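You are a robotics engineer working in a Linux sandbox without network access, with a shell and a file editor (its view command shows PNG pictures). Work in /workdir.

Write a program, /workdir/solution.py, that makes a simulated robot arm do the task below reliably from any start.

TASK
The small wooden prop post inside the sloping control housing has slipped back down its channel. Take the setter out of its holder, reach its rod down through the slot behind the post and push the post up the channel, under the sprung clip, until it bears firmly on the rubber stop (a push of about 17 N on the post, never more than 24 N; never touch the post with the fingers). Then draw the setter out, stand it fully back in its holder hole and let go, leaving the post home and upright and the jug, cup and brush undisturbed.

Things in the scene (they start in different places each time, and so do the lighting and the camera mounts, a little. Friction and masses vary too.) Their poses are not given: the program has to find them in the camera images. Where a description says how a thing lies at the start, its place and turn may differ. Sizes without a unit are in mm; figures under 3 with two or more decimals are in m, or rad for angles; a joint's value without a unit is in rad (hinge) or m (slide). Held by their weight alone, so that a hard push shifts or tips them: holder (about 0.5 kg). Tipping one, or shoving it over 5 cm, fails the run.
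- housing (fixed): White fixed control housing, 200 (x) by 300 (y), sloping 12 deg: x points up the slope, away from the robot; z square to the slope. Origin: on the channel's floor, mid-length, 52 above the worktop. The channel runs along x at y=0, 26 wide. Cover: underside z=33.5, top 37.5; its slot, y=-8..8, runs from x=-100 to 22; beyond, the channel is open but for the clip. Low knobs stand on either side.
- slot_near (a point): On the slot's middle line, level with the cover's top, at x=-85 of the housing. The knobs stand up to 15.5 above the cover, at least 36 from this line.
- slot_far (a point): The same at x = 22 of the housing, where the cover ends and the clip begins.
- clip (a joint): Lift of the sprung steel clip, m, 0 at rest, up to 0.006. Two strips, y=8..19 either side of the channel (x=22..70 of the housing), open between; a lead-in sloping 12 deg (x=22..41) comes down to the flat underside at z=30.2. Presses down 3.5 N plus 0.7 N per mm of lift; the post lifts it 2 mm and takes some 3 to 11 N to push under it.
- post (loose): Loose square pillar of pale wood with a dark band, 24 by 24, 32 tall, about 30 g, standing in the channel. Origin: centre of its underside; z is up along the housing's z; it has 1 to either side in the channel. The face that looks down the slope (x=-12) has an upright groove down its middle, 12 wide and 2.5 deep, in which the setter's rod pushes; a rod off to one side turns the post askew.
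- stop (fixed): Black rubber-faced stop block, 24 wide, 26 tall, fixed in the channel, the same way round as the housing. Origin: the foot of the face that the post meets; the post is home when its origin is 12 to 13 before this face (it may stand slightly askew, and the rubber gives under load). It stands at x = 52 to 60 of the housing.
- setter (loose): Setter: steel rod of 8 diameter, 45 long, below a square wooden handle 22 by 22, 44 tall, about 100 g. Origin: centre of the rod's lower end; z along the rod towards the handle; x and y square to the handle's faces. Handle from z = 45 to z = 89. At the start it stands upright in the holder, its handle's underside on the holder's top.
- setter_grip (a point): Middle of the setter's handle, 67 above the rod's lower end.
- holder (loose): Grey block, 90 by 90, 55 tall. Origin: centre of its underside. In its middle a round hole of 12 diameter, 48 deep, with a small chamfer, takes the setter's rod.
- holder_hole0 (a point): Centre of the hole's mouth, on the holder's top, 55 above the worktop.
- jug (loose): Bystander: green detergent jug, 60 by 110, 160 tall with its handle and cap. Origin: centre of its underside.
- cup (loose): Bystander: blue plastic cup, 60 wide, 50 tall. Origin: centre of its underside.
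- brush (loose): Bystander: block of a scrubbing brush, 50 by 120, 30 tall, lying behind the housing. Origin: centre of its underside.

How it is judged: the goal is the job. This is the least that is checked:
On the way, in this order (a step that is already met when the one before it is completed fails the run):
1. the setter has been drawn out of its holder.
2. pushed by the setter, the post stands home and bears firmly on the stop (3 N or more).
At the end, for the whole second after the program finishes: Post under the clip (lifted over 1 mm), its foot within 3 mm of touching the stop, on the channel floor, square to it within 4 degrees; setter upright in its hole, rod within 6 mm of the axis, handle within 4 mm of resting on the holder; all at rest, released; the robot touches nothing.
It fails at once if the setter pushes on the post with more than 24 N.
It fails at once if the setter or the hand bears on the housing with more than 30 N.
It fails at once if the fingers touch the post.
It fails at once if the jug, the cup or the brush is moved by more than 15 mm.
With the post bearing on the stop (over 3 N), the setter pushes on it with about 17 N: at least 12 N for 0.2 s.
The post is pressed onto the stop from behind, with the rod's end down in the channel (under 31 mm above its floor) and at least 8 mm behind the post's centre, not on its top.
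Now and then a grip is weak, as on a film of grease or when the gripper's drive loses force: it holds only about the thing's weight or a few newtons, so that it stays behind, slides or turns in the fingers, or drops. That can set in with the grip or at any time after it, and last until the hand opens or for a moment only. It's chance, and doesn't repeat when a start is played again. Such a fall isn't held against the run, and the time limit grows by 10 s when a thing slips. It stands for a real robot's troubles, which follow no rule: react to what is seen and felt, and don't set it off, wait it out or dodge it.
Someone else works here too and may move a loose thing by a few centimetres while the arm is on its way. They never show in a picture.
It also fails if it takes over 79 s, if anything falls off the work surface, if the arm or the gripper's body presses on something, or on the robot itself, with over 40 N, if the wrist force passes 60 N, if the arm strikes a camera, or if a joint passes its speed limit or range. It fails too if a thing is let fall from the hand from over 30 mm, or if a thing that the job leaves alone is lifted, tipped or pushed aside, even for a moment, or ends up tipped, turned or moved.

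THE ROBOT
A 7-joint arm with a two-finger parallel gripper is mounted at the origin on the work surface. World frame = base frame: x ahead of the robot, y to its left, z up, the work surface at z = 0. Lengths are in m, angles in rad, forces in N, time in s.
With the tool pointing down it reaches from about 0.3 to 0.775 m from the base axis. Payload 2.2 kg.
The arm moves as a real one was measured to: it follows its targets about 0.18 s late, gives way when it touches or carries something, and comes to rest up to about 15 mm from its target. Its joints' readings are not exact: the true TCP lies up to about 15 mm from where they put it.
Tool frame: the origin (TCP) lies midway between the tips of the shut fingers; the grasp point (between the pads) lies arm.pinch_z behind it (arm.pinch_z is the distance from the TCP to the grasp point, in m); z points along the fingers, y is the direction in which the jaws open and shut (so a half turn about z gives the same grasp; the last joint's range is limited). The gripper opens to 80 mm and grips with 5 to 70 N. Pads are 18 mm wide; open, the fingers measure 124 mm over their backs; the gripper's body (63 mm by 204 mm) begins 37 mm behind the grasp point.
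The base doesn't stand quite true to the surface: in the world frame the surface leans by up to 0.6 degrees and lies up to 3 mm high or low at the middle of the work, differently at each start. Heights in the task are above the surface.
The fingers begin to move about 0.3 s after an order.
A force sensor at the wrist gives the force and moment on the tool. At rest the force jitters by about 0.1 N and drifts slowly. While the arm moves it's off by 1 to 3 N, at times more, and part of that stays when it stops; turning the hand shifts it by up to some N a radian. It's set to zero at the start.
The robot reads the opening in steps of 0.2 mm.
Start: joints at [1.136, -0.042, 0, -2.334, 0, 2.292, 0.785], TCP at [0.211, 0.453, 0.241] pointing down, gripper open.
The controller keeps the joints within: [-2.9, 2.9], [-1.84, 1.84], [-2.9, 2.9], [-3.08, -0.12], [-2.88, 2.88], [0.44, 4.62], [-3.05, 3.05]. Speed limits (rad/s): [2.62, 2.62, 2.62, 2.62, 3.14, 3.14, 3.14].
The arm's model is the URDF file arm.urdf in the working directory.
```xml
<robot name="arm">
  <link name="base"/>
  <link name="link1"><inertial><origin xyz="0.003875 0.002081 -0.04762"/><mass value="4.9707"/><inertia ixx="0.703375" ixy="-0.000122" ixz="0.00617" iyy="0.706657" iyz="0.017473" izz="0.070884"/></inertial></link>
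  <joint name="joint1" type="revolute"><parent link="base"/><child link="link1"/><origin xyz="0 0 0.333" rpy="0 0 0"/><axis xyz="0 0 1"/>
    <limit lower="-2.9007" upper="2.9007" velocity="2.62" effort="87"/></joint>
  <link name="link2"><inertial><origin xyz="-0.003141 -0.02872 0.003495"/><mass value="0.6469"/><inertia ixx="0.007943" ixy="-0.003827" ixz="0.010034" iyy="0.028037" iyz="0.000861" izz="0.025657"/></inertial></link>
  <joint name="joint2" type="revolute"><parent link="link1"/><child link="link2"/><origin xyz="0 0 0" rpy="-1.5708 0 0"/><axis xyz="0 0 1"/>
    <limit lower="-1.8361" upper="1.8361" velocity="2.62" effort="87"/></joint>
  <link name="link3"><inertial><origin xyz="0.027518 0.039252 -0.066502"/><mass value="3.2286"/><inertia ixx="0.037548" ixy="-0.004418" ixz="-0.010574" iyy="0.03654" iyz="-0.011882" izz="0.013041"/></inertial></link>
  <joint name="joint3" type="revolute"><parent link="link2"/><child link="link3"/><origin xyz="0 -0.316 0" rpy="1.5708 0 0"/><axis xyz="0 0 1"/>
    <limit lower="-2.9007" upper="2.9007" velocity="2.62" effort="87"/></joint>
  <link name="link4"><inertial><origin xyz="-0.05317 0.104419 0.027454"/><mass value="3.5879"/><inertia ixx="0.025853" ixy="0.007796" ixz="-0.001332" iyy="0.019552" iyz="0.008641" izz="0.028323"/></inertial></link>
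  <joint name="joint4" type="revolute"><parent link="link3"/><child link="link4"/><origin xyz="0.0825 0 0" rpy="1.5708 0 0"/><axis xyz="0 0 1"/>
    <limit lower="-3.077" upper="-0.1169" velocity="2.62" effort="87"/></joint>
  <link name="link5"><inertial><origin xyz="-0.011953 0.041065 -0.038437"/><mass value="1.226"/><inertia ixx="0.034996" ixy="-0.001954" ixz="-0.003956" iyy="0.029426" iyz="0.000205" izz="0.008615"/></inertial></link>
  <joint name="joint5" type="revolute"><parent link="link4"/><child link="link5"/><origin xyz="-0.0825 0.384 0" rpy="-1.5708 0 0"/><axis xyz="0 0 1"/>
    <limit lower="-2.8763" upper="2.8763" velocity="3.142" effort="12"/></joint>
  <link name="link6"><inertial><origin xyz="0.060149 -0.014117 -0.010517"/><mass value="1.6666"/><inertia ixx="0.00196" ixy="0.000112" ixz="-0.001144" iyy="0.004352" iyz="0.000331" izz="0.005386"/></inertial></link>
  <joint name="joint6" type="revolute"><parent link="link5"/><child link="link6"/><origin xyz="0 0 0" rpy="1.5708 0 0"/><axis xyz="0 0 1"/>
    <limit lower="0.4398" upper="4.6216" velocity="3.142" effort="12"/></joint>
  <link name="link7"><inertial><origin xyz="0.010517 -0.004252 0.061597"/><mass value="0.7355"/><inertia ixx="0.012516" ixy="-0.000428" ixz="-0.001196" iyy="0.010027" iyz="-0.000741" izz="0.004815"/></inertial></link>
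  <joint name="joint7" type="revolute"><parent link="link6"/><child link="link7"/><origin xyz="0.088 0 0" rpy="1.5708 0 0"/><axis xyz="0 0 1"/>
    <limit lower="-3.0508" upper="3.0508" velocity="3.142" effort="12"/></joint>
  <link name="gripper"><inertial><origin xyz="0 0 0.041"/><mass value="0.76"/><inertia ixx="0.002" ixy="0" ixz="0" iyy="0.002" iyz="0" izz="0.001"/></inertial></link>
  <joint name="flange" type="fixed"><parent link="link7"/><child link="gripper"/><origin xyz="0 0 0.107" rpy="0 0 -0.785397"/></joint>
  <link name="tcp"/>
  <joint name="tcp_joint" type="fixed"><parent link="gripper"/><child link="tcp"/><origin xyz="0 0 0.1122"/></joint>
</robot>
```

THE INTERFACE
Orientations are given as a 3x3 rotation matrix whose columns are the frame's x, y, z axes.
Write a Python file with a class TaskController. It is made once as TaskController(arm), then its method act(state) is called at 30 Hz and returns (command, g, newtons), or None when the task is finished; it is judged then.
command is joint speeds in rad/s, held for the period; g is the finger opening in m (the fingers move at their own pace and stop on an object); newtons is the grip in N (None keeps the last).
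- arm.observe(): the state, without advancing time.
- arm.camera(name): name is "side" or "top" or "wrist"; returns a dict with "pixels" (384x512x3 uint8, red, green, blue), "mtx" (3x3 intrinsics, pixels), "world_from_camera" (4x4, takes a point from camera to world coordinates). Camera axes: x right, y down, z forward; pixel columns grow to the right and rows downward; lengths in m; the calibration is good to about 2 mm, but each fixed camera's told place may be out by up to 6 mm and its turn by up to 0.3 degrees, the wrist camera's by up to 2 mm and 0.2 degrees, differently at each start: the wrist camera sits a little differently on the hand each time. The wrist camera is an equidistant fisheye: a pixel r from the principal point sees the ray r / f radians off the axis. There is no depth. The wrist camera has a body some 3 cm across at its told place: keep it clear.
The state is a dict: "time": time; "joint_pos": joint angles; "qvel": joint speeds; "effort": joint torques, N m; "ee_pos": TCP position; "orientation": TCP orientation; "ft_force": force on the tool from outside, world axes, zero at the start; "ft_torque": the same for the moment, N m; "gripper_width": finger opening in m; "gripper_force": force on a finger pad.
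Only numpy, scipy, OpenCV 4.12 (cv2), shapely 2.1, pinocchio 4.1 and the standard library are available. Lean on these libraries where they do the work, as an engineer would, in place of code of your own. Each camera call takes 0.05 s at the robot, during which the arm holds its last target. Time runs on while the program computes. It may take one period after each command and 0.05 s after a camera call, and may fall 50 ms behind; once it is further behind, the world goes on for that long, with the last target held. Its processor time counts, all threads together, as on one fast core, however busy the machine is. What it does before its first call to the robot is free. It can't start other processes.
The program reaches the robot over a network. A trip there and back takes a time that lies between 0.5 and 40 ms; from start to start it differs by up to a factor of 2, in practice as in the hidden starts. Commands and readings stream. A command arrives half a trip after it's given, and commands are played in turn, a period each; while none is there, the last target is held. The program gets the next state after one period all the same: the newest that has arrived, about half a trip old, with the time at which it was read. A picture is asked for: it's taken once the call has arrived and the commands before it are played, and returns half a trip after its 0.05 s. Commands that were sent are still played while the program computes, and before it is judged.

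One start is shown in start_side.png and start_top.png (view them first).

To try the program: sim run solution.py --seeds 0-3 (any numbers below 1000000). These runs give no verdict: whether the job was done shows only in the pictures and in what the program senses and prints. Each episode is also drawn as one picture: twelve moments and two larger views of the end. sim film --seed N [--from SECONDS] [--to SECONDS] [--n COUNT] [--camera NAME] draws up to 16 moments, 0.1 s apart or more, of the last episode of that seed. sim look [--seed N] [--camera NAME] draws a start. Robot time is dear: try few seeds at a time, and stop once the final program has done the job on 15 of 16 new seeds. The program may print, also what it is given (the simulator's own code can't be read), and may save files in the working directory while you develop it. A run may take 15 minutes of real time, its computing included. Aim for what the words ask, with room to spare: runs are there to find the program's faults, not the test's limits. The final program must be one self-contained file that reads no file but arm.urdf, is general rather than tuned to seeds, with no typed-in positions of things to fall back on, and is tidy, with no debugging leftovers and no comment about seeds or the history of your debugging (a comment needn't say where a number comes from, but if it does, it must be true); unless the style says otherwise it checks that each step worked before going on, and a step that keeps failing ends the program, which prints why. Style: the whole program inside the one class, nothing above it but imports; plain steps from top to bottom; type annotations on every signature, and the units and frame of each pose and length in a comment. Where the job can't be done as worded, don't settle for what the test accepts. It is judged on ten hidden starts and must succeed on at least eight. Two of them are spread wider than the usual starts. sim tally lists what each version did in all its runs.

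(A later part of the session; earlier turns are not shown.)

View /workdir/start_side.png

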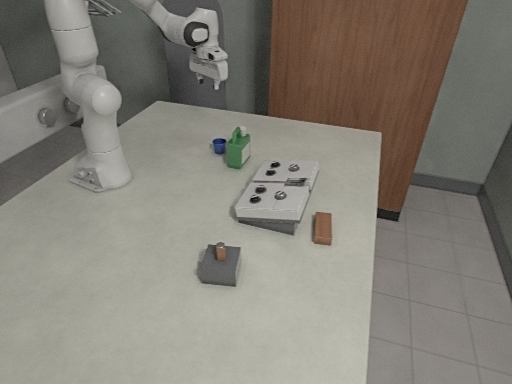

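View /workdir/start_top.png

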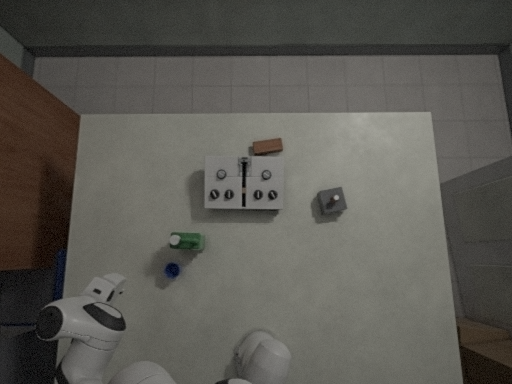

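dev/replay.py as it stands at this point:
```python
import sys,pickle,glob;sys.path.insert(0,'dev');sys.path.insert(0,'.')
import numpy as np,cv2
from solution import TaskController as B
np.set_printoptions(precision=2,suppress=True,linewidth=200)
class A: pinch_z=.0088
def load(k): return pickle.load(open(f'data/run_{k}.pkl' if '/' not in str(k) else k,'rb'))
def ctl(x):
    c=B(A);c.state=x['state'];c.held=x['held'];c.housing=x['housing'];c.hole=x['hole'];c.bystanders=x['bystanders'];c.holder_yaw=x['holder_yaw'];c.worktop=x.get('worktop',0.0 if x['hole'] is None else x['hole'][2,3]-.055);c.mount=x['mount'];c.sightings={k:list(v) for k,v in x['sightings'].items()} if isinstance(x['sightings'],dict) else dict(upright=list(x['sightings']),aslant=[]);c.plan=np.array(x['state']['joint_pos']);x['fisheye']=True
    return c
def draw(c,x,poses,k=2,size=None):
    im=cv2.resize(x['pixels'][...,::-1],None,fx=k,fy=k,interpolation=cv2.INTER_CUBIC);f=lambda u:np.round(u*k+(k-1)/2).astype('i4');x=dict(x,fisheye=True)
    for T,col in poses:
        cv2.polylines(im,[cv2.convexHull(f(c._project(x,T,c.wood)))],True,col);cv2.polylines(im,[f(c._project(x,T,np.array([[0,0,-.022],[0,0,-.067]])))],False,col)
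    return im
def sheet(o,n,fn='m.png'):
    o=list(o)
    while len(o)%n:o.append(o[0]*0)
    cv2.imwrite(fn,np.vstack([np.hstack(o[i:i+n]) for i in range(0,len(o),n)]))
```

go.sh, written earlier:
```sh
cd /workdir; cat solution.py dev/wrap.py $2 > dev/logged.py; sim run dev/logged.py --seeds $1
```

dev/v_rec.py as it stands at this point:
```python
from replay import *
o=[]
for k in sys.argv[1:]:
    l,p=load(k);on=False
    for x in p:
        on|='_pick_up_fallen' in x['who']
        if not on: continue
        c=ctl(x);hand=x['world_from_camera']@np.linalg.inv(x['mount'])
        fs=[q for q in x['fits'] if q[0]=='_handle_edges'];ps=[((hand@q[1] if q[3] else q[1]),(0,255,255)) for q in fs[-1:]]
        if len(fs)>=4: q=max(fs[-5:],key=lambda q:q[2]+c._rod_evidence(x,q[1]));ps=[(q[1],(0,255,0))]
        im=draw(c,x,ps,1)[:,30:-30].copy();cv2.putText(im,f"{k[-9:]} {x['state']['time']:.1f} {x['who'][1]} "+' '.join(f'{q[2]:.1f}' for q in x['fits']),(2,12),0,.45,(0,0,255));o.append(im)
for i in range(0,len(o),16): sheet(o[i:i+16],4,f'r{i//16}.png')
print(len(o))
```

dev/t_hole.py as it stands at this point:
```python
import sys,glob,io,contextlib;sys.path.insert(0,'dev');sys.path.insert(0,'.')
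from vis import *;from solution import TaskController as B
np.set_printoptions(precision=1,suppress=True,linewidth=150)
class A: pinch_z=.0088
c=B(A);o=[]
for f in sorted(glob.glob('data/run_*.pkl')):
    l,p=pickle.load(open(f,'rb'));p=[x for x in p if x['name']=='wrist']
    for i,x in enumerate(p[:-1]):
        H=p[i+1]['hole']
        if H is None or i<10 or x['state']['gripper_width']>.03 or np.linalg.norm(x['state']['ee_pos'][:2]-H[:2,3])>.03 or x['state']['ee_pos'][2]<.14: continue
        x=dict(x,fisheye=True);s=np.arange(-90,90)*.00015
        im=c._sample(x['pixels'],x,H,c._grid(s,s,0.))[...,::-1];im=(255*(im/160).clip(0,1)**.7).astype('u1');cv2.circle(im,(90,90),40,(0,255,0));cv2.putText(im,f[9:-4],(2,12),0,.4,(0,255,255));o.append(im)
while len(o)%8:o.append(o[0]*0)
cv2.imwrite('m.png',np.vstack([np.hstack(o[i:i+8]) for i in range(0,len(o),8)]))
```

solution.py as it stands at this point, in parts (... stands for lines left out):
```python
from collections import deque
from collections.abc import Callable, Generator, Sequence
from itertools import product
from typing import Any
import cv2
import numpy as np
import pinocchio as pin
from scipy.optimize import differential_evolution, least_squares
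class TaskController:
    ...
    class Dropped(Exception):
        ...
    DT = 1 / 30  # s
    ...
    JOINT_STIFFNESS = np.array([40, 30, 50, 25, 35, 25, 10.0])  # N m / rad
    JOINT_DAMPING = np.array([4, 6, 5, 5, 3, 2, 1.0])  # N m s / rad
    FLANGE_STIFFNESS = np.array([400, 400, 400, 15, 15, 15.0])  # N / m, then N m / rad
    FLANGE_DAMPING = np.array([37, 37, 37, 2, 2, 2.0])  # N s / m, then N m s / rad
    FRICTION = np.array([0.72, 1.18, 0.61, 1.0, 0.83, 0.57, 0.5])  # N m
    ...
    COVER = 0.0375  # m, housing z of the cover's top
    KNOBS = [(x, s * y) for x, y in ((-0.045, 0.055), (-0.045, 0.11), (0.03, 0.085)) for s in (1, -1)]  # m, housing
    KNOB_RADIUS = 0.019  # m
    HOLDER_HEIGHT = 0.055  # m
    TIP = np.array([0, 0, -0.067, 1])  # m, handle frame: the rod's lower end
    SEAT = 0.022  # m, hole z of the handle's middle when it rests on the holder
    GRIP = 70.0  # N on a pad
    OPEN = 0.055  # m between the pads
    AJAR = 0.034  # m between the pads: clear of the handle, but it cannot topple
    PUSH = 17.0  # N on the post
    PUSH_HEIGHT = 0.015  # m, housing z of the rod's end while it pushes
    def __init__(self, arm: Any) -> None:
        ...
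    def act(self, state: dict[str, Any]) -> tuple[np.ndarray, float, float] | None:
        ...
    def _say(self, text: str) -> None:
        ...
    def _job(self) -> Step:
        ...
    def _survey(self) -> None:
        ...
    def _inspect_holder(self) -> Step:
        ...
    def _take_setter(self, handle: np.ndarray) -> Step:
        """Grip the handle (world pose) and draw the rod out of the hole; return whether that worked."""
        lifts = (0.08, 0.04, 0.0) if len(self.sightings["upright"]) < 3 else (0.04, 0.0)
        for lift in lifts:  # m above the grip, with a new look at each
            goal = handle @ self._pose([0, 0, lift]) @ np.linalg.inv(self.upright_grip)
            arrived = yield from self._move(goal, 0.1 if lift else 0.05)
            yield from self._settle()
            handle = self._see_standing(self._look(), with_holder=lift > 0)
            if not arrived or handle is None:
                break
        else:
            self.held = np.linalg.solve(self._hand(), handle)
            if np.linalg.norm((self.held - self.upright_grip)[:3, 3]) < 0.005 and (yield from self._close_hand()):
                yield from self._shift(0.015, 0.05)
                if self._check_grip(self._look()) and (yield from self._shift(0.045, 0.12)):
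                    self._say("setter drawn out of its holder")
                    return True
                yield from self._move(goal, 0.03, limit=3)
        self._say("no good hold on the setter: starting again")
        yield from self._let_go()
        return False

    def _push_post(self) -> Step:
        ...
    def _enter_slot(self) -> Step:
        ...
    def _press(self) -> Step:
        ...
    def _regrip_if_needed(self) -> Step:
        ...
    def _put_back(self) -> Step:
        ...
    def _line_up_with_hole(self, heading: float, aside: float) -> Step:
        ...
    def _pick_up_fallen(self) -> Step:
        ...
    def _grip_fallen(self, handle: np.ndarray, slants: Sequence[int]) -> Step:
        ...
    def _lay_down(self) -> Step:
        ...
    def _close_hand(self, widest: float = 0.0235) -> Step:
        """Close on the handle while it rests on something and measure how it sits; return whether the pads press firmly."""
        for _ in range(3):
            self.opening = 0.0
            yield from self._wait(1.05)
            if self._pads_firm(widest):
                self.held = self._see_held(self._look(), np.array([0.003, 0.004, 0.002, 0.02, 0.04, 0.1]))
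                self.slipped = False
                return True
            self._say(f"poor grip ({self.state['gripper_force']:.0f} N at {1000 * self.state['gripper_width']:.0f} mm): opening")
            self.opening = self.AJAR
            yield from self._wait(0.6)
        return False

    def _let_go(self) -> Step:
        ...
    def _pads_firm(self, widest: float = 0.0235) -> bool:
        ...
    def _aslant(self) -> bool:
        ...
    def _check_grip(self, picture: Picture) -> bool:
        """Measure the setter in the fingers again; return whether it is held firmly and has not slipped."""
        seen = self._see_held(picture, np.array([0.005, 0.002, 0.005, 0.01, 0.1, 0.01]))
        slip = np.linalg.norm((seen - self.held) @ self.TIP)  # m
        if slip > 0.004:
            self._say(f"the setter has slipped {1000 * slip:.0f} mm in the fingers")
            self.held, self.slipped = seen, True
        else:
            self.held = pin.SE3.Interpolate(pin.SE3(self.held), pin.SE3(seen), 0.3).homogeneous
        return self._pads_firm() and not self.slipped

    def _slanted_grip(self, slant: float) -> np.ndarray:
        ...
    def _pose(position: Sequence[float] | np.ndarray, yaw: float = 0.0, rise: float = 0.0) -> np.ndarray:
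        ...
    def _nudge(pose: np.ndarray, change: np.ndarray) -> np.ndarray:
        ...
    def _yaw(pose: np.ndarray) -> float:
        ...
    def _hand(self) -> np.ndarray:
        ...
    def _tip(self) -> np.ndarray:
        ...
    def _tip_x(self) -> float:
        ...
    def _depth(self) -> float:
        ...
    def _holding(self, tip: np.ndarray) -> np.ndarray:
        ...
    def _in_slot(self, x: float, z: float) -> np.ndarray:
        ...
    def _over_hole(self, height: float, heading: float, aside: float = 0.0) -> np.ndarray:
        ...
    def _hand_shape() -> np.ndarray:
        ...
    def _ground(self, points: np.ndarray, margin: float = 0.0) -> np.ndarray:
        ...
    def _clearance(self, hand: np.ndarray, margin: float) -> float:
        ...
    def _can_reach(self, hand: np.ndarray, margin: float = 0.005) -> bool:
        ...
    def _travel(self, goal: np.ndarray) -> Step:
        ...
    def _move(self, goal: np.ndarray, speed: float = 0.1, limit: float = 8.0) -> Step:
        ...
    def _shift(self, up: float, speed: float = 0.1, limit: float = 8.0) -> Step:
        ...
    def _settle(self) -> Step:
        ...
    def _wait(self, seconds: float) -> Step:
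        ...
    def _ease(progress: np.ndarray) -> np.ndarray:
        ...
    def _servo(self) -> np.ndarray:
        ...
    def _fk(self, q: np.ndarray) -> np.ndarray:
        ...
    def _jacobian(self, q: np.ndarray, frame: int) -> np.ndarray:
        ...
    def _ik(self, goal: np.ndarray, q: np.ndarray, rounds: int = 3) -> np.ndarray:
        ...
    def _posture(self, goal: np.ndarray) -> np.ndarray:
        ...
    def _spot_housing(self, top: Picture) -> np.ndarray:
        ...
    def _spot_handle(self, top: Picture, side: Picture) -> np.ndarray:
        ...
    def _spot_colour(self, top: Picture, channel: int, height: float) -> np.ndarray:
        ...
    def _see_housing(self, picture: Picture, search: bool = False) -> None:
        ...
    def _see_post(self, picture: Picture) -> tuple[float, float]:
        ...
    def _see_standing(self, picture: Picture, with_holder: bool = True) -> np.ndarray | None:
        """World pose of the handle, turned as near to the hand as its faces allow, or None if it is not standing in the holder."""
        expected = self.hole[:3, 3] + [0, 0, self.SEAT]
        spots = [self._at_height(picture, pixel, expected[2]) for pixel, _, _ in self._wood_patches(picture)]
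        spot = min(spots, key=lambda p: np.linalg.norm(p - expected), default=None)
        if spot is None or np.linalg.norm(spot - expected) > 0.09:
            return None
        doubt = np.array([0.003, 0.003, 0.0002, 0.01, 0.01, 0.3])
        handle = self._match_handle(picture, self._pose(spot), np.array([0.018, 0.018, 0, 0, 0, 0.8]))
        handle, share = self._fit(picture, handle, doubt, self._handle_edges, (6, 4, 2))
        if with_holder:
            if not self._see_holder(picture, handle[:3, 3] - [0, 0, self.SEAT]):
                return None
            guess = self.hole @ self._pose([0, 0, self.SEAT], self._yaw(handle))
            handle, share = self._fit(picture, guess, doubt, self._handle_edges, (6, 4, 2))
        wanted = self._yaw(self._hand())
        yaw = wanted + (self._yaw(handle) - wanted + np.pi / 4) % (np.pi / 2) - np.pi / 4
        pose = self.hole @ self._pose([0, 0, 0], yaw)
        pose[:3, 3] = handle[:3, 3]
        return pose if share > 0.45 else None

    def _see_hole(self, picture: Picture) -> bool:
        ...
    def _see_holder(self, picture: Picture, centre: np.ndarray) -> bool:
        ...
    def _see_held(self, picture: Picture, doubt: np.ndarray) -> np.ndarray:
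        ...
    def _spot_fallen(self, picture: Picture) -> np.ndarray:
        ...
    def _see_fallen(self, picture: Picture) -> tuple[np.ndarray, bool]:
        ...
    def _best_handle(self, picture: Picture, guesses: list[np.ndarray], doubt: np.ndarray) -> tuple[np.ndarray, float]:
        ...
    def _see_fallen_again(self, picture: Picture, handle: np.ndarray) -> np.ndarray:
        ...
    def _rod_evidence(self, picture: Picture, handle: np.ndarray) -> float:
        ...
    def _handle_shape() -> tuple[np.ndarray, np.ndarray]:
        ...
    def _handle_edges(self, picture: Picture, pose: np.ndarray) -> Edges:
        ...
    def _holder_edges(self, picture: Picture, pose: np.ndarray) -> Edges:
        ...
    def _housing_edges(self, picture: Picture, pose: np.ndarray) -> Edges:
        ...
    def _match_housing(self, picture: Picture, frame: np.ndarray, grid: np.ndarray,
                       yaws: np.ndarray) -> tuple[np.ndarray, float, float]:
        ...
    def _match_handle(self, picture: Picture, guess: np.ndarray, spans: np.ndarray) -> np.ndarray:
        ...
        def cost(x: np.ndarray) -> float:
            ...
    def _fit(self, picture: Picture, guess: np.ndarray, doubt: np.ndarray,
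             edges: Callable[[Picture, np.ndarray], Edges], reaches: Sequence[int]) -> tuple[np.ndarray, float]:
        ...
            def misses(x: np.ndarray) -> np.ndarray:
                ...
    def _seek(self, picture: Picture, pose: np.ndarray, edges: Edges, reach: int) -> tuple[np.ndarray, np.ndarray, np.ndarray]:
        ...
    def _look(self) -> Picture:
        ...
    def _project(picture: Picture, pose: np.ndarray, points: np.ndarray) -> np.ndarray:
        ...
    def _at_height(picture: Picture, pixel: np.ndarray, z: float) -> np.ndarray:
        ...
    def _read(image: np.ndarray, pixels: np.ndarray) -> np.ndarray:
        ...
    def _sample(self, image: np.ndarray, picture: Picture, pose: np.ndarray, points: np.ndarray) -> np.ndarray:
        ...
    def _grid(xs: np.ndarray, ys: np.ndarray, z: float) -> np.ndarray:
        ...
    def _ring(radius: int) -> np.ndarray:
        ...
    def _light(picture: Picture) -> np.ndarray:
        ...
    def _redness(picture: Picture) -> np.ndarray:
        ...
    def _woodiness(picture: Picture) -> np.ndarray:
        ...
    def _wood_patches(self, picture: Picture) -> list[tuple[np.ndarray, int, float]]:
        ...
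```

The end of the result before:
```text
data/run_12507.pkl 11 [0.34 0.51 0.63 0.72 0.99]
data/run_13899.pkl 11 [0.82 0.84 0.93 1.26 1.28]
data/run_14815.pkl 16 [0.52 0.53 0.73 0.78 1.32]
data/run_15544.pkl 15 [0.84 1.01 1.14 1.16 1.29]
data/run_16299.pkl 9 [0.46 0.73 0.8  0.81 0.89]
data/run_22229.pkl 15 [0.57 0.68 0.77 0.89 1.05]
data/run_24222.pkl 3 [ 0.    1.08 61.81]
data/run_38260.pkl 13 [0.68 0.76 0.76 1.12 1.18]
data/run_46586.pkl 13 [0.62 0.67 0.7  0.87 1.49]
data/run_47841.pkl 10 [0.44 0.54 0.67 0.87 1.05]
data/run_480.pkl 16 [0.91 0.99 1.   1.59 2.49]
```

```bash
cd /workdir && cat > dev/f3.py <<'E'
_FAULTS.update({70014:('_inspect_holder',0.0,'shift',[0.035,-0.03,0]),58111:('_press',0.5,'shift',[-0.03,0.035,0]),59928:('_press',0.5,'shift',[0.04,0.02,0])})
_SEEN={59928:(2,[-0.03,0.025,0]),79241:(3,[0.02,0.02,0]),70014:(0,[0,0,0])}
_B2=TaskController
class TaskController(_B2):
    _ns=0
    def _see_standing(s,pic,with_holder=True):
        h=super()._see_standing(pic,with_holder); s._ns+=1; f=_SEEN.get(s._key())
        if f and f[0]==s._ns and h is not None:
            print('   INJECT moved',f); s.hole=s._pose(f[1])@s.hole; h=s._pose(f[1])@h
        return h
E
bash dev/go.sh 8,10,11,13 dev/f3.py
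```

```text
seed 8: ran (40.86 s, 0.23 s of it while the program computed)
  peaks (forces smoothed over 0.04 s; joint_speed as a share of its limit): {'wrist_N': 17.11, 'joint_speed': 0.39}
  printed:
       INJECT ('_inspect_holder', 0.0, 'shift', [0.035, -0.03, 0]) 0.0 ['_job', '_inspect_holder', '_travel']
      8.9 s  setter drawn out of its holder
     10.9 s  the setter has slipped 6 mm in the fingers
     14.0 s  the grip is weak or has slipped: gripping again in the slot
     26.5 s  push ended at x = 36.1 mm with 16.8 N
     28.9 s  the post's front is at x = 59.5 mm: home
     36.3 s  rod 45.1 mm down the hole: letting go
     39.4 s  done: the post is home and the setter stands in its holder
    LOG 70014
seed 10: ran (45.36 s, 0.13 s of it while the program computed)
  peaks (forces smoothed over 0.04 s; joint_speed as a share of its limit): {'wrist_N': 17.69, 'joint_speed': 0.43}
  printed:
       INJECT moved (2, [-0.03, 0.025, 0])
      9.0 s  no good hold on the setter: starting again
     17.4 s  setter drawn out of its holder
       INJECT ('_press', 0.5, 'shift', [0.04, 0.02, 0]) 23.5 ['_job', '_push_post', '_press']
     29.9 s  push ended at x = 33.6 mm with 16.7 N
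     32.3 s  the post's front is at x = 57.5 mm: home
     40.8 s  rod 45.4 mm down the hole: letting go
     43.9 s  done: the post is home and the setter stands in its holder
    LOG 59928
seed 11: ran (41.64 s, 0.14 s of it while the program computed)
  peaks (forces smoothed over 0.04 s; joint_speed as a share of its limit): {'wrist_N': 17.14, 'joint_speed': 0.32}
  printed:
       INJECT moved (3, [0.02, 0.02, 0])
      5.5 s  no good hold on the setter: starting again
     14.4 s  setter drawn out of its holder
     27.1 s  push ended at x = 29.8 mm with 16.6 N
     29.4 s  the post's front is at x = 54.5 mm: home
     37.1 s  rod 44.8 mm down the hole: letting go
     40.2 s  done: the post is home and the setter stands in its holder
    LOG 79241
seed 13: ran (45.28 s, 0.22 s of it while the program computed)
  peaks (forces smoothed over 0.04 s; joint_speed as a share of its limit): {'wrist_N': 17.41, 'joint_speed': 0.32}
  printed:
      7.8 s  the setter has slipped 6 mm in the fingers
      8.7 s  no good hold on the setter: starting again
     17.8 s  setter drawn out of its holder
       INJECT ('_press', 0.5, 'shift', [-0.03, 0.035, 0]) 23.4 ['_job', '_push_post', '_press']
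     30.5 s  push ended at x = 29.7 mm with 16.7 N
     32.9 s  the post's front is at x = 53.5 mm: home
     40.7 s  rod 46.1 mm down the hole: letting go
     43.8 s  done: the post is home and the setter stands in its holder
    LOG 58111
seed 8 drawn, picture: /workdir/pics/film_61_8.png
seed 10 drawn, picture: /workdir/pics/film_61_10.png
seed 11 drawn, picture: /workdir/pics/film_61_11.png
seed 13 drawn, picture: /workdir/pics/film_61_13.png
4 run
```

```bash
cd /workdir && cat > dev/v_slip.py <<'E'
from replay import *
o=[]
for a in sys.argv[1:]:
    k,t0,t1=a.split(':');l,p=load(k)
    for x in p:
        if float(t0)<x['state']['time']<float(t1) and x['name']=='wrist':
            c=ctl(x);hand=x['world_from_camera']@np.linalg.inv(x['mount'])
            fs=[q for q in x['fits'] if q[0]=='_handle_edges'];ps=[((hand@q[1] if q[3] else q[1]),(0,255,255)) for q in fs[-1:]]
            im=draw(c,x,ps,1)[:,30:-30].copy();cv2.putText(im,f"{k} {x['state']['time']:.1f} {x['who'][1]} "+' '.join(f'{q[2]:.1f}' for q in x['fits']),(2,12),0,.45,(0,0,255));o.append(im)
            import pinocchio as pin
            print(k,round(x['state']['time'],1),x['who'][1],'F',round(x['state']['gripper_force'],1),round(x['state']['gripper_width']*1000,1),[(q[1][:3,3]*1000,np.degrees(pin.log3(np.diag([1,-1,-1.])@q[1][:3,:3])) if q[3] else '',round(q[2],2)) for q in fs])
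sheet(o,4,'m.png')
E
python3 dev/v_slip.py 70014:6:15 58111:5:9 59928:3:9.5
```

View /workdir/m.png

```text
70014 6.2 _take_setter F 0.0 54.9 [(array([483.81, 348.52,  85.5 ]), '', 0.95)]
70014 7.3 _close_hand F 67.7 22.5 [(array([ 0.16, -0.16, -8.28]), array([-0.91,  0.35,  8.46]), 0.7)]
70014 8.0 _take_setter F 67.7 22.5 [(array([ 0.06, -0.25, -7.95]), array([-1.05, -0.06,  8.38]), 0.71)]
70014 10.9 _enter_slot F 67.7 22.5 [(array([-3.85, -1.65, -2.87]), array([-0.62, -2.1 ,  8.21]), 0.61)]
70014 12.0 _enter_slot F 67.7 22.5 [(array([-4.05, -1.74, -2.72]), array([-0.46, -2.09,  8.13]), 0.64)]
70014 14.0 _regrip_if_needed F 67.7 22.5 [(array([-6.4 , -1.57,  0.9 ]), array([-0.77, -4.47,  7.9 ]), 0.66)]
58111 5.9 _take_setter F 0.0 54.9 [(array([388.02, 355.2 ,  87.66]), '', 0.88)]
58111 7.0 _close_hand F 70.0 21.7 [(array([ 0.43,  1.87, -7.71]), array([-0.11,  0.07,  5.19]), 0.91)]
58111 7.8 _take_setter F 70.0 21.7 [(array([ 0.03,  1.9 , -2.08]), array([-0.31, -0.91,  5.19]), 0.84)]
59928 4.5 _inspect_holder F 0.0 54.9 [(array([ 404.14, -414.53,   77.04]), '', 1.0), (array([ 404.31, -410.64,   86.83]), '', 0.8)]
59928 5.8 _take_setter F 0.0 54.9 [(array([ 404.3 , -408.76,   86.84]), '', 0.95), (array([ 404.18, -408.97,   86.31]), '', 1.0)]
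59928 7.0 _take_setter F 0.0 54.9 [(array([ 405.38, -406.98,   86.28]), '', 0.89), (array([ 405.38, -407.21,   85.76]), '', 0.88)]
59928 9.0 _take_setter F 0.0 54.9 [(array([ 409.55, -411.24,   85.76]), '', 0.77)]
```

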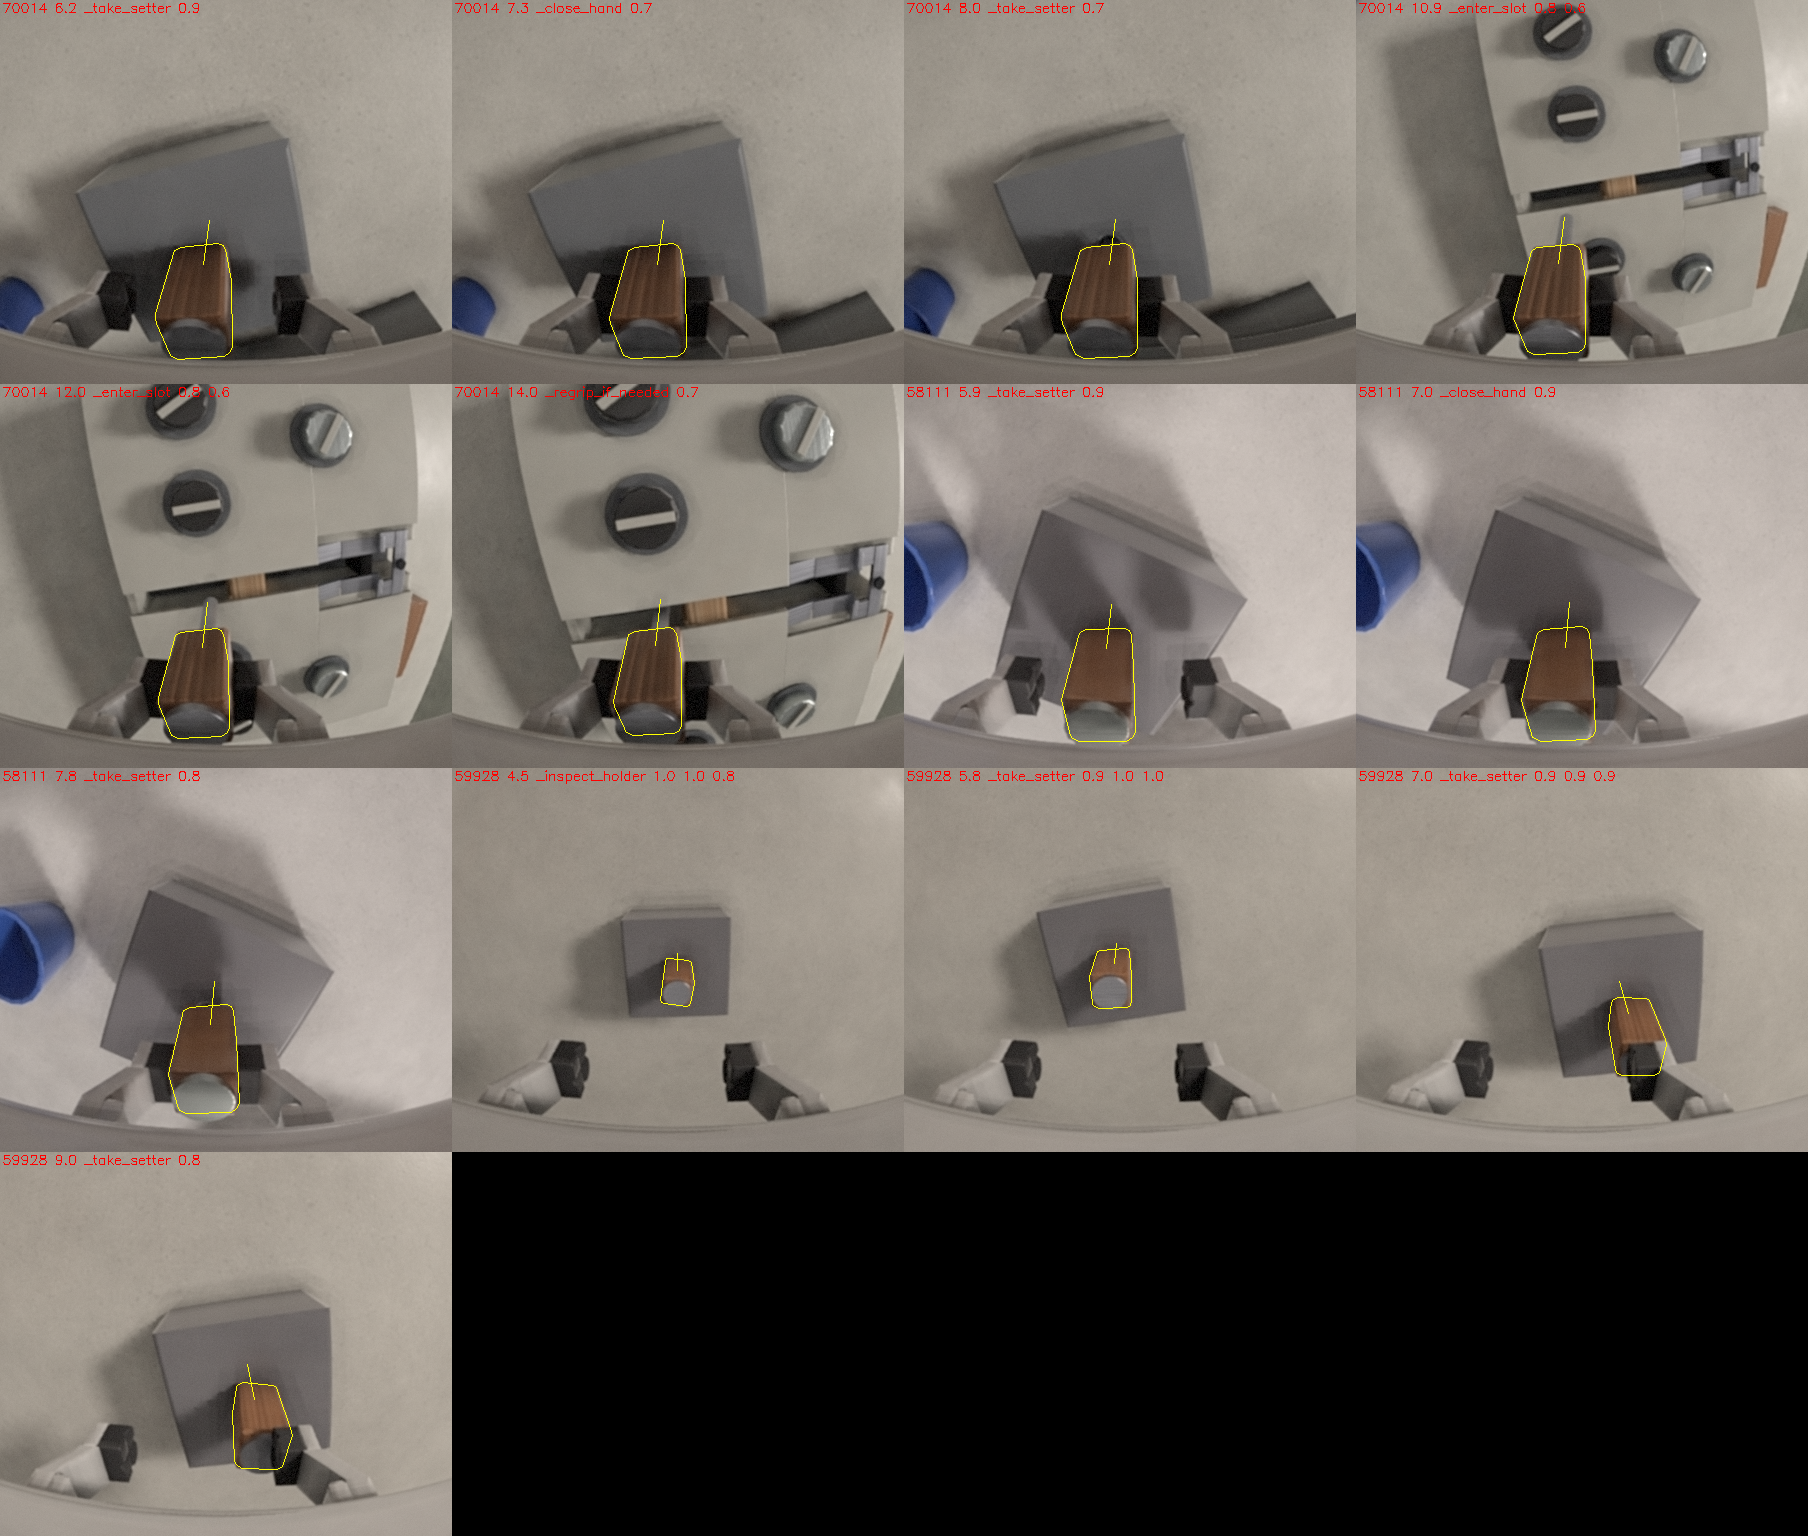

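```bash
cd /workdir && cat > dev/t_yaw.py <<'E'
from replay import *
import pinocchio as pin
o=[]
for f in sorted(glob.glob('data/run_*.pkl')):
    l,p=pickle.load(open(f,'rb'))
    xs=[x for x in p if x['who'][1]=='_close_hand' and x['who'][2]=='_take_setter']
    if not xs or 'mount' not in xs[0]: continue
    x=xs[0];c=ctl(x);q=x['fits'][0];rv=lambda T:np.degrees(pin.log3(np.diag([1,-1,-1.])@T[:3,:3]))
    pic=x|{'world_from_camera':x['mount']}
    g=c.upright_grip.copy();g[:3,3]=x['held'][:3,3]
    z=c._fit(pic,g,np.array([0.003, 0.004, 0.002, 0.02, 0.04, 0.001]),c._handle_edges,(8,4,2))
    print(f[9:-4],'w',round(x['state']['gripper_width']*1000,1),'prior',x['held'][:3,3]*1000,rv(x['held']),'fit',q[1][:3,3]*1000,rv(q[1]),round(q[2],2),'| yaw0',z[0][:3,3]*1000,rv(z[0]),round(z[1],2),'mount',x['mount'][:3,3]*1000)
    im=draw(c,pic,[(q[1],(0,255,255)),(z[0],(0,255,0))],3)[600:1152,480:930].copy();cv2.putText(im,f[9:-4],(2,12),0,.45,(0,0,255));o.append(im)
sheet(o,5,'m.png')
E
python3 dev/t_yaw.py
```

View /workdir/m.png

```text
12507 w 21.7 prior [ 1.52  0.02 -8.43] [0.04 0.   4.71] fit [ 1.05  0.81 -7.91] [-0.93  1.67  1.98] 0.93 | yaw0 [ 0.84  0.61 -7.64] [-0.95  1.48 -0.01] 0.94 mount [ 73.23   8.47 -93.31]
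13899 w 21.7 prior [ 1.74  0.13 -8.57] [0.04 0.02 5.01] fit [ 0.97  0.43 -7.42] [-0.65  0.38  1.49] 0.93 | yaw0 [ 0.55  0.2  -6.77] [-0.68  0.17 -0.  ] 0.96 mount [ 73.23   8.46 -93.31]
14815 w 21.7 prior [ 2.61  0.99 -8.58] [ 0.04 -0.    6.65] fit [ 1.52  0.95 -8.63] [-0.2   1.8   0.28] 0.92 | yaw0 [ 1.52  0.91 -8.66] [-0.18  1.75 -0.  ] 0.94 mount [ 73.23   8.46 -93.31]
15544 w 21.5 prior [ 1.55  0.83 -8.51] [0.09 0.04 9.24] fit [ 0.28 -0.73 -6.84] [-0.29  0.4   5.15] 0.88 | yaw0 [ 1.77 -0.61 -8.74] [-0.01  1.01 -0.  ] 0.8 mount [ 73.23   8.46 -93.31]
16299 w 21.7 prior [-1.88  0.24 -8.56] [-0.   -0.01 -3.59] fit [-2.22  1.62 -7.59] [-0.67  0.25 -1.49] 0.82 | yaw0 [-2.33  1.78 -7.44] [-0.86  0.14 -0.  ] 0.86 mount [ 73.23   8.47 -93.3 ]
22229 w 21.5 prior [ 1.06 -0.06 -8.65] [ 0.01  0.   -3.41] fit [ 2.44  0.8  -9.88] [-0.75  1.02 -0.9 ] 0.9 | yaw0 [  2.65   0.92 -10.16] [-0.72  1.14 -0.01] 0.88 mount [ 73.23   8.47 -93.31]
24222 w 22.0 prior [ 0.74 -0.44 -8.52] [-0.01  0.07  5.99] fit [ 0.57  1.53 -8.86] [0.01 1.36 4.22] 0.95 | yaw0 [ 0.27  1.14 -8.44] [0.17 1.19 0.  ] 0.9 mount [ 73.23   8.46 -93.31]
38260 w 21.7 prior [ 1.29 -1.04 -8.76] [-0.    0.02 -5.06] fit [  2.67   1.49 -10.66] [-0.57  1.29  0.22] 0.98 | yaw0 [  2.58   1.46 -10.53] [-0.63  1.28 -0.01] 0.98 mount [ 73.23   8.46 -93.31]
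46586 w 21.7 prior [-0.03 -0.87 -8.39] [-0.06  0.05  1.29] fit [-0.26  1.22 -7.62] [-0.38 -0.94  3.13] 0.93 | yaw0 [-0.37  0.92 -7.53] [-0.24 -1.09  0.  ] 0.9 mount [ 73.22   8.46 -93.31]
47841 w 21.7 prior [ 0.6  -0.87 -8.53] [ 0.06 -0.03 -0.83] fit [ 0.61  1.13 -8.45] [-0.32  0.54 -1.24] 0.92 | yaw0 [ 0.74  1.28 -8.55] [-0.29  0.6  -0.  ] 0.92 mount [ 73.23   8.46 -93.31]
480 w 21.7 prior [-0.36 -1.08 -8.51] [-0.04  0.04  0.25] fit [-2.08  1.29 -7.42] [ 0.22 -0.39 -0.02] 0.88 | yaw0 [-2.07  1.27 -7.41] [ 0.09 -0.33 -0.  ] 0.9 mount [ 73.23   8.47 -93.31]
58111 w 21.7 prior [ 0.72 -0.81 -8.49] [0.02 0.04 2.31] fit [ 0.43  1.87 -7.71] [-0.11  0.07  5.19] 0.91 | yaw0 [ 0.63  1.53 -8.07] [0.37 0.52 0.  ] 0.92 mount [ 73.23   8.47 -93.31]
59928 w 21.7 prior [ 1.42  0.17 -8.61] [0.01 0.01 0.52] fit [ 1.7  -0.48 -9.01] [-0.52  0.93 -0.74] 0.96 | yaw0 [ 1.8  -0.39 -9.14] [-0.56  0.95 -0.01] 0.94 mount [ 73.23   8.46 -93.31]
70014 w 22.5 prior [ 0.41 -0.86 -8.54] [0.04 0.01 8.69] fit [ 0.16 -0.16 -8.28] [-0.91  0.35  8.46] 0.7 | yaw0 [ 0.18 -0.85 -8.44] [-1.01  0.69 -0.  ] 0.88 mount [ 73.23   8.46 -93.3 ]
79241 w 21.7 prior [ 0.28 -1.43 -8.36] [-0.01  0.06 -2.16] fit [ 0.75  1.28 -9.27] [ 0.33  0.79 -0.04] 0.9 | yaw0 [ 0.76  1.28 -9.3 ] [0.22 0.75 0.  ] 0.9 mount [ 73.23   8.47 -93.31]
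```

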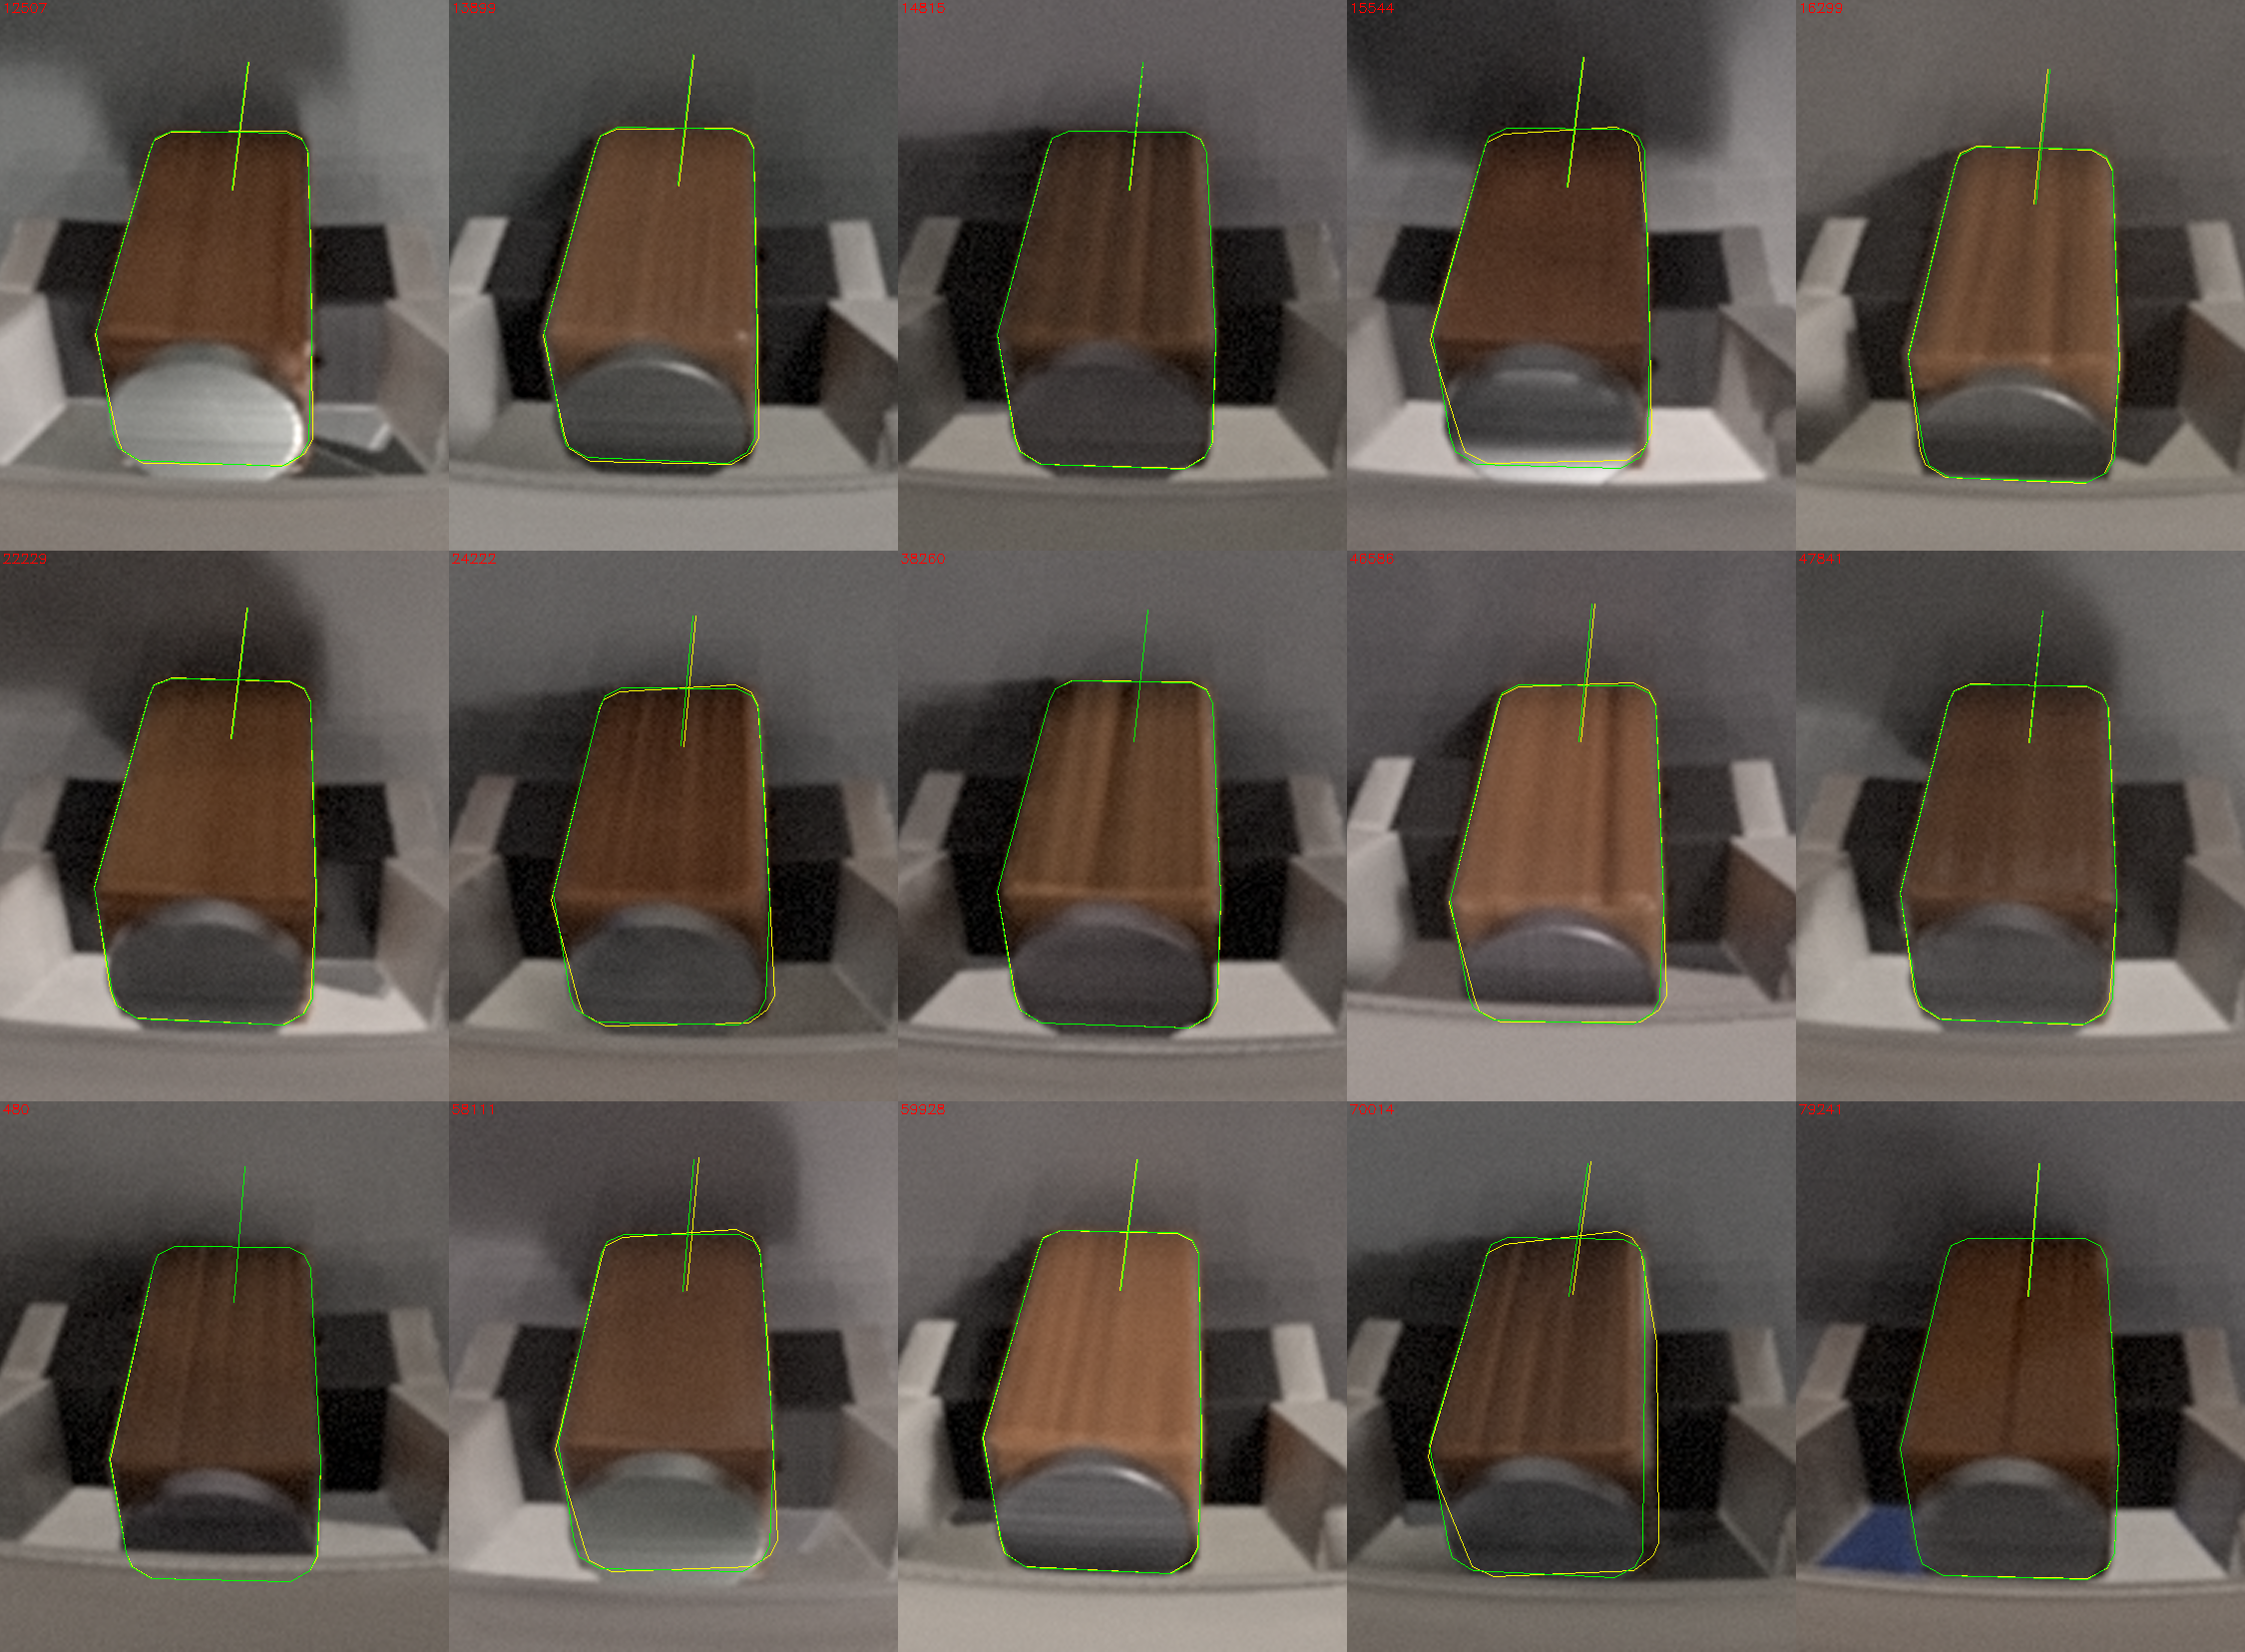

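```bash
cd /workdir && python3 - <<'E'
s=open('solution.py').read()
def rep(a,b):
    global s
    assert s.count(a)==1,(s.count(a),a)
    s=s.replace(a,b)
rep('''                self.held = self._see_held(self._look(), np.array([0.003, 0.004, 0.002, 0.02, 0.04, 0.1]))
''','''                squaring = pin.Quaternion.FromTwoVectors(self.held[:3, 1], self.upright_grip[:3, 1])  # done by the pads
                self.held = pin.SE3(squaring.matrix() @ self.held[:3, :3], self.held[:3, 3]).homogeneous
                self.held = self._see_held(self._look(), np.array([0.003, 0.004, 0.002, 0.02, 0.04, 0.005]))
''')
rep('''np.array([0.005, 0.002, 0.005, 0.01, 0.1, 0.01]))''','''np.array([0.005, 0.002, 0.005, 0.01, 0.1, 0.005]))''')
rep('''            arrived = yield from self._move(goal, 0.1 if lift else 0.05)
''','''            if not lift and np.linalg.norm((goal - self._hand())[:2, 3]) > 0.006:  # across first, then down
                yield from self._move(self._pose([0, 0, 0.04]) @ goal)
            arrived = yield from self._move(goal, 0.1 if lift else 0.05)
''')
open('solution.py','w').write(s)
E
cat > dev/t_held.py <<'E'
from replay import *
import pinocchio as pin
rv=lambda T:np.degrees(pin.log3(np.diag([1,-1,-1.])@T[:3,:3]))
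for f in sorted(glob.glob('data/run_*.pkl')):
    l,p=pickle.load(open(f,'rb'));c=None;o=[]
    for x in p:
        if 'mount' not in x: continue
        if x['who'][1]=='_close_hand':
            if c is not None or x['who'][2]!='_take_setter': break
            c=ctl(x);c._look=lambda x=x:x;c._wait=lambda s:iter(());c._say=lambda t:o.append(t)
            list(c._close_hand());first=c.held.copy()
        elif c is not None and any(q[3] for q in x['fits']):
            c.state=x['state'];x['fisheye']=True
            try:
                seen=c._see_held(x,np.array([0.005, 0.002, 0.005, 0.01, 0.1, 0.005]));o.append(round(1000*float(np.linalg.norm((seen-c.held)@c.TIP)),1));c._check_grip(x)
            except c.Dropped: break
    if c: print(f[9:-4],first[:3,3]*1000,rv(first),'->',c.held[:3,3]*1000,rv(c.held),'tip drift',(c.held-first)[:3]@c.TIP*1000,o)
E
python3 dev/t_held.py
```

```text
12507 [ 0.86  0.61 -7.64] [-0.94  1.54 -0.01] -> [ 0.62  0.67 -7.29] [-1.35  1.29 -0.02] tip drift [0.06 0.53 0.35] [0.7, 1.2, 0.7, 0.4, 0.2, 0.4, 0.7, 0.4, 0.2, 0.4, 0.5, 0.4, 0.2]
13899 [ 0.57  0.2  -6.8 ] [-0.69  0.19 -0.  ] -> [ 0.14  0.28 -6.21] [-0.65 -0.11 -0.02] tip drift [-0.08  0.03  0.6 ] [0.8, 0.7, 0.7, 1.0]
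14815 [ 1.53  0.91 -8.65] [-0.19  1.77 -0.  ] -> [ 1.19  0.9  -8.09] [-0.36  1.38  0.01] tip drift [0.12 0.19 0.58] [0.5, 0.8, 0.7, 0.7, 0.5, 0.2, 0.1, 0.4, 0.6, 0.3]
15544 [ 1.76 -0.6  -8.72] [-0.01  1.01 -0.  ] -> [ 1.65 -0.64 -8.52] [ 0.    0.86 -0.  ] tip drift [ 0.07 -0.05  0.21] [0.7]
16299 [-2.32  1.77 -7.44] [-0.92  0.28 -0.03] -> [-2.    1.59 -7.58] [-0.49  0.65 -0.08] tip drift [-0.12 -0.69 -0.14] [0.6, 0.8, 0.8, 0.4, 0.6, 0.2, 0.4, 0.3, 0.6, 1.0, 0.6]
22229 [  2.65   0.92 -10.17] [-0.7   1.12 -0.02] -> [  2.67   0.99 -10.21] [-0.92  1.13 -0.03] tip drift [ 0.    0.33 -0.04] [0.7, 1.1]
24222 [ 0.32  1.16 -8.51] [0.19 1.22 0.05] -> [ 0.23  1.15 -8.26] [0.16 0.98 0.06] tip drift [0.2  0.02 0.26] [1.1]
38260 [  2.63   1.47 -10.59] [-0.61  1.31  0.01] -> [ 1.73  1.39 -9.13] [-0.97  0.15 -0.  ] tip drift [0.46 0.35 1.48] [0.8, 1.2, 1.0, 0.8, 0.6, 0.5, 0.4, 0.4, 0.2, 0.1, 0.1]
46586 [-0.37  0.92 -7.55] [-0.24 -1.1  -0.  ] -> [-0.48  0.84 -7.06] [-0.36 -1.04 -0.04] tip drift [-0.17  0.06  0.49] [0.7, 0.7, 0.6, 0.2, 0.2, 0.2, 0.4, 0.4, 0.1, 0.3, 0.3]
47841 [ 0.73  1.28 -8.59] [-0.32  0.49 -0.01] -> [ 0.18  1.3  -7.63] [-0.79 -0.04 -0.  ] tip drift [0.07 0.57 0.96] [0.9, 0.7, 0.4, 0.4, 0.9, 0.2, 0.3, 0.3, 0.3, 0.2, 1.0, 0.8]
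480 [-2.05  1.29 -7.45] [ 0.18 -0.35 -0.  ] -> [-3.06  1.01 -5.9 ] [ 0.35 -1.26  0.01] tip drift [ 0.05 -0.47  1.53] [0.8, 1.0, 1.5, 1.0, 0.9, 0.5, 0.2, 0.4, 0.3, 0.3, 0.2, 1.1]
58111 [ 0.66  1.54 -8.1 ] [ 0.33  0.57 -0.01] -> [ 0.28  1.56 -2.79] [ 0.02 -1.58 -0.01] tip drift [2.13 0.38 5.29] [5.7, 'the setter has slipped 6 mm in the fingers']
59928 [ 1.81 -0.4  -9.12] [-0.52  0.98 -0.03] -> [ 1.36 -0.38 -8.41] [-0.64  0.61 -0.04] tip drift [-0.02  0.15  0.71] [0.9, 0.7, 0.4, 0.6, 0.4, 0.1, 0.3, 0.2, 0.4, 0.5, 0.5, 0.8, 0.3, 0.5]
70014 [ 0.15 -0.84 -8.38] [-0.99  0.61  0.05] -> [-0.   -0.9  -8.02] [-0.94  0.29  0.11] tip drift [ 0.22 -0.11  0.36] [0.8, 0.6, 0.6, 0.8]
79241 [ 0.8   1.29 -9.36] [ 0.34  0.78 -0.  ] -> [ 0.67  1.26 -9.16] [-0.07  0.78 -0.04] tip drift [-0.12  0.46  0.2 ] [0.9, 0.8, 0.5, 0.6, 0.4, 0.1, 0.2, 0.2, 0.7, 0.1, 0.4, 0.7, 0.4, 0.4, 0.5, 0.7]
```

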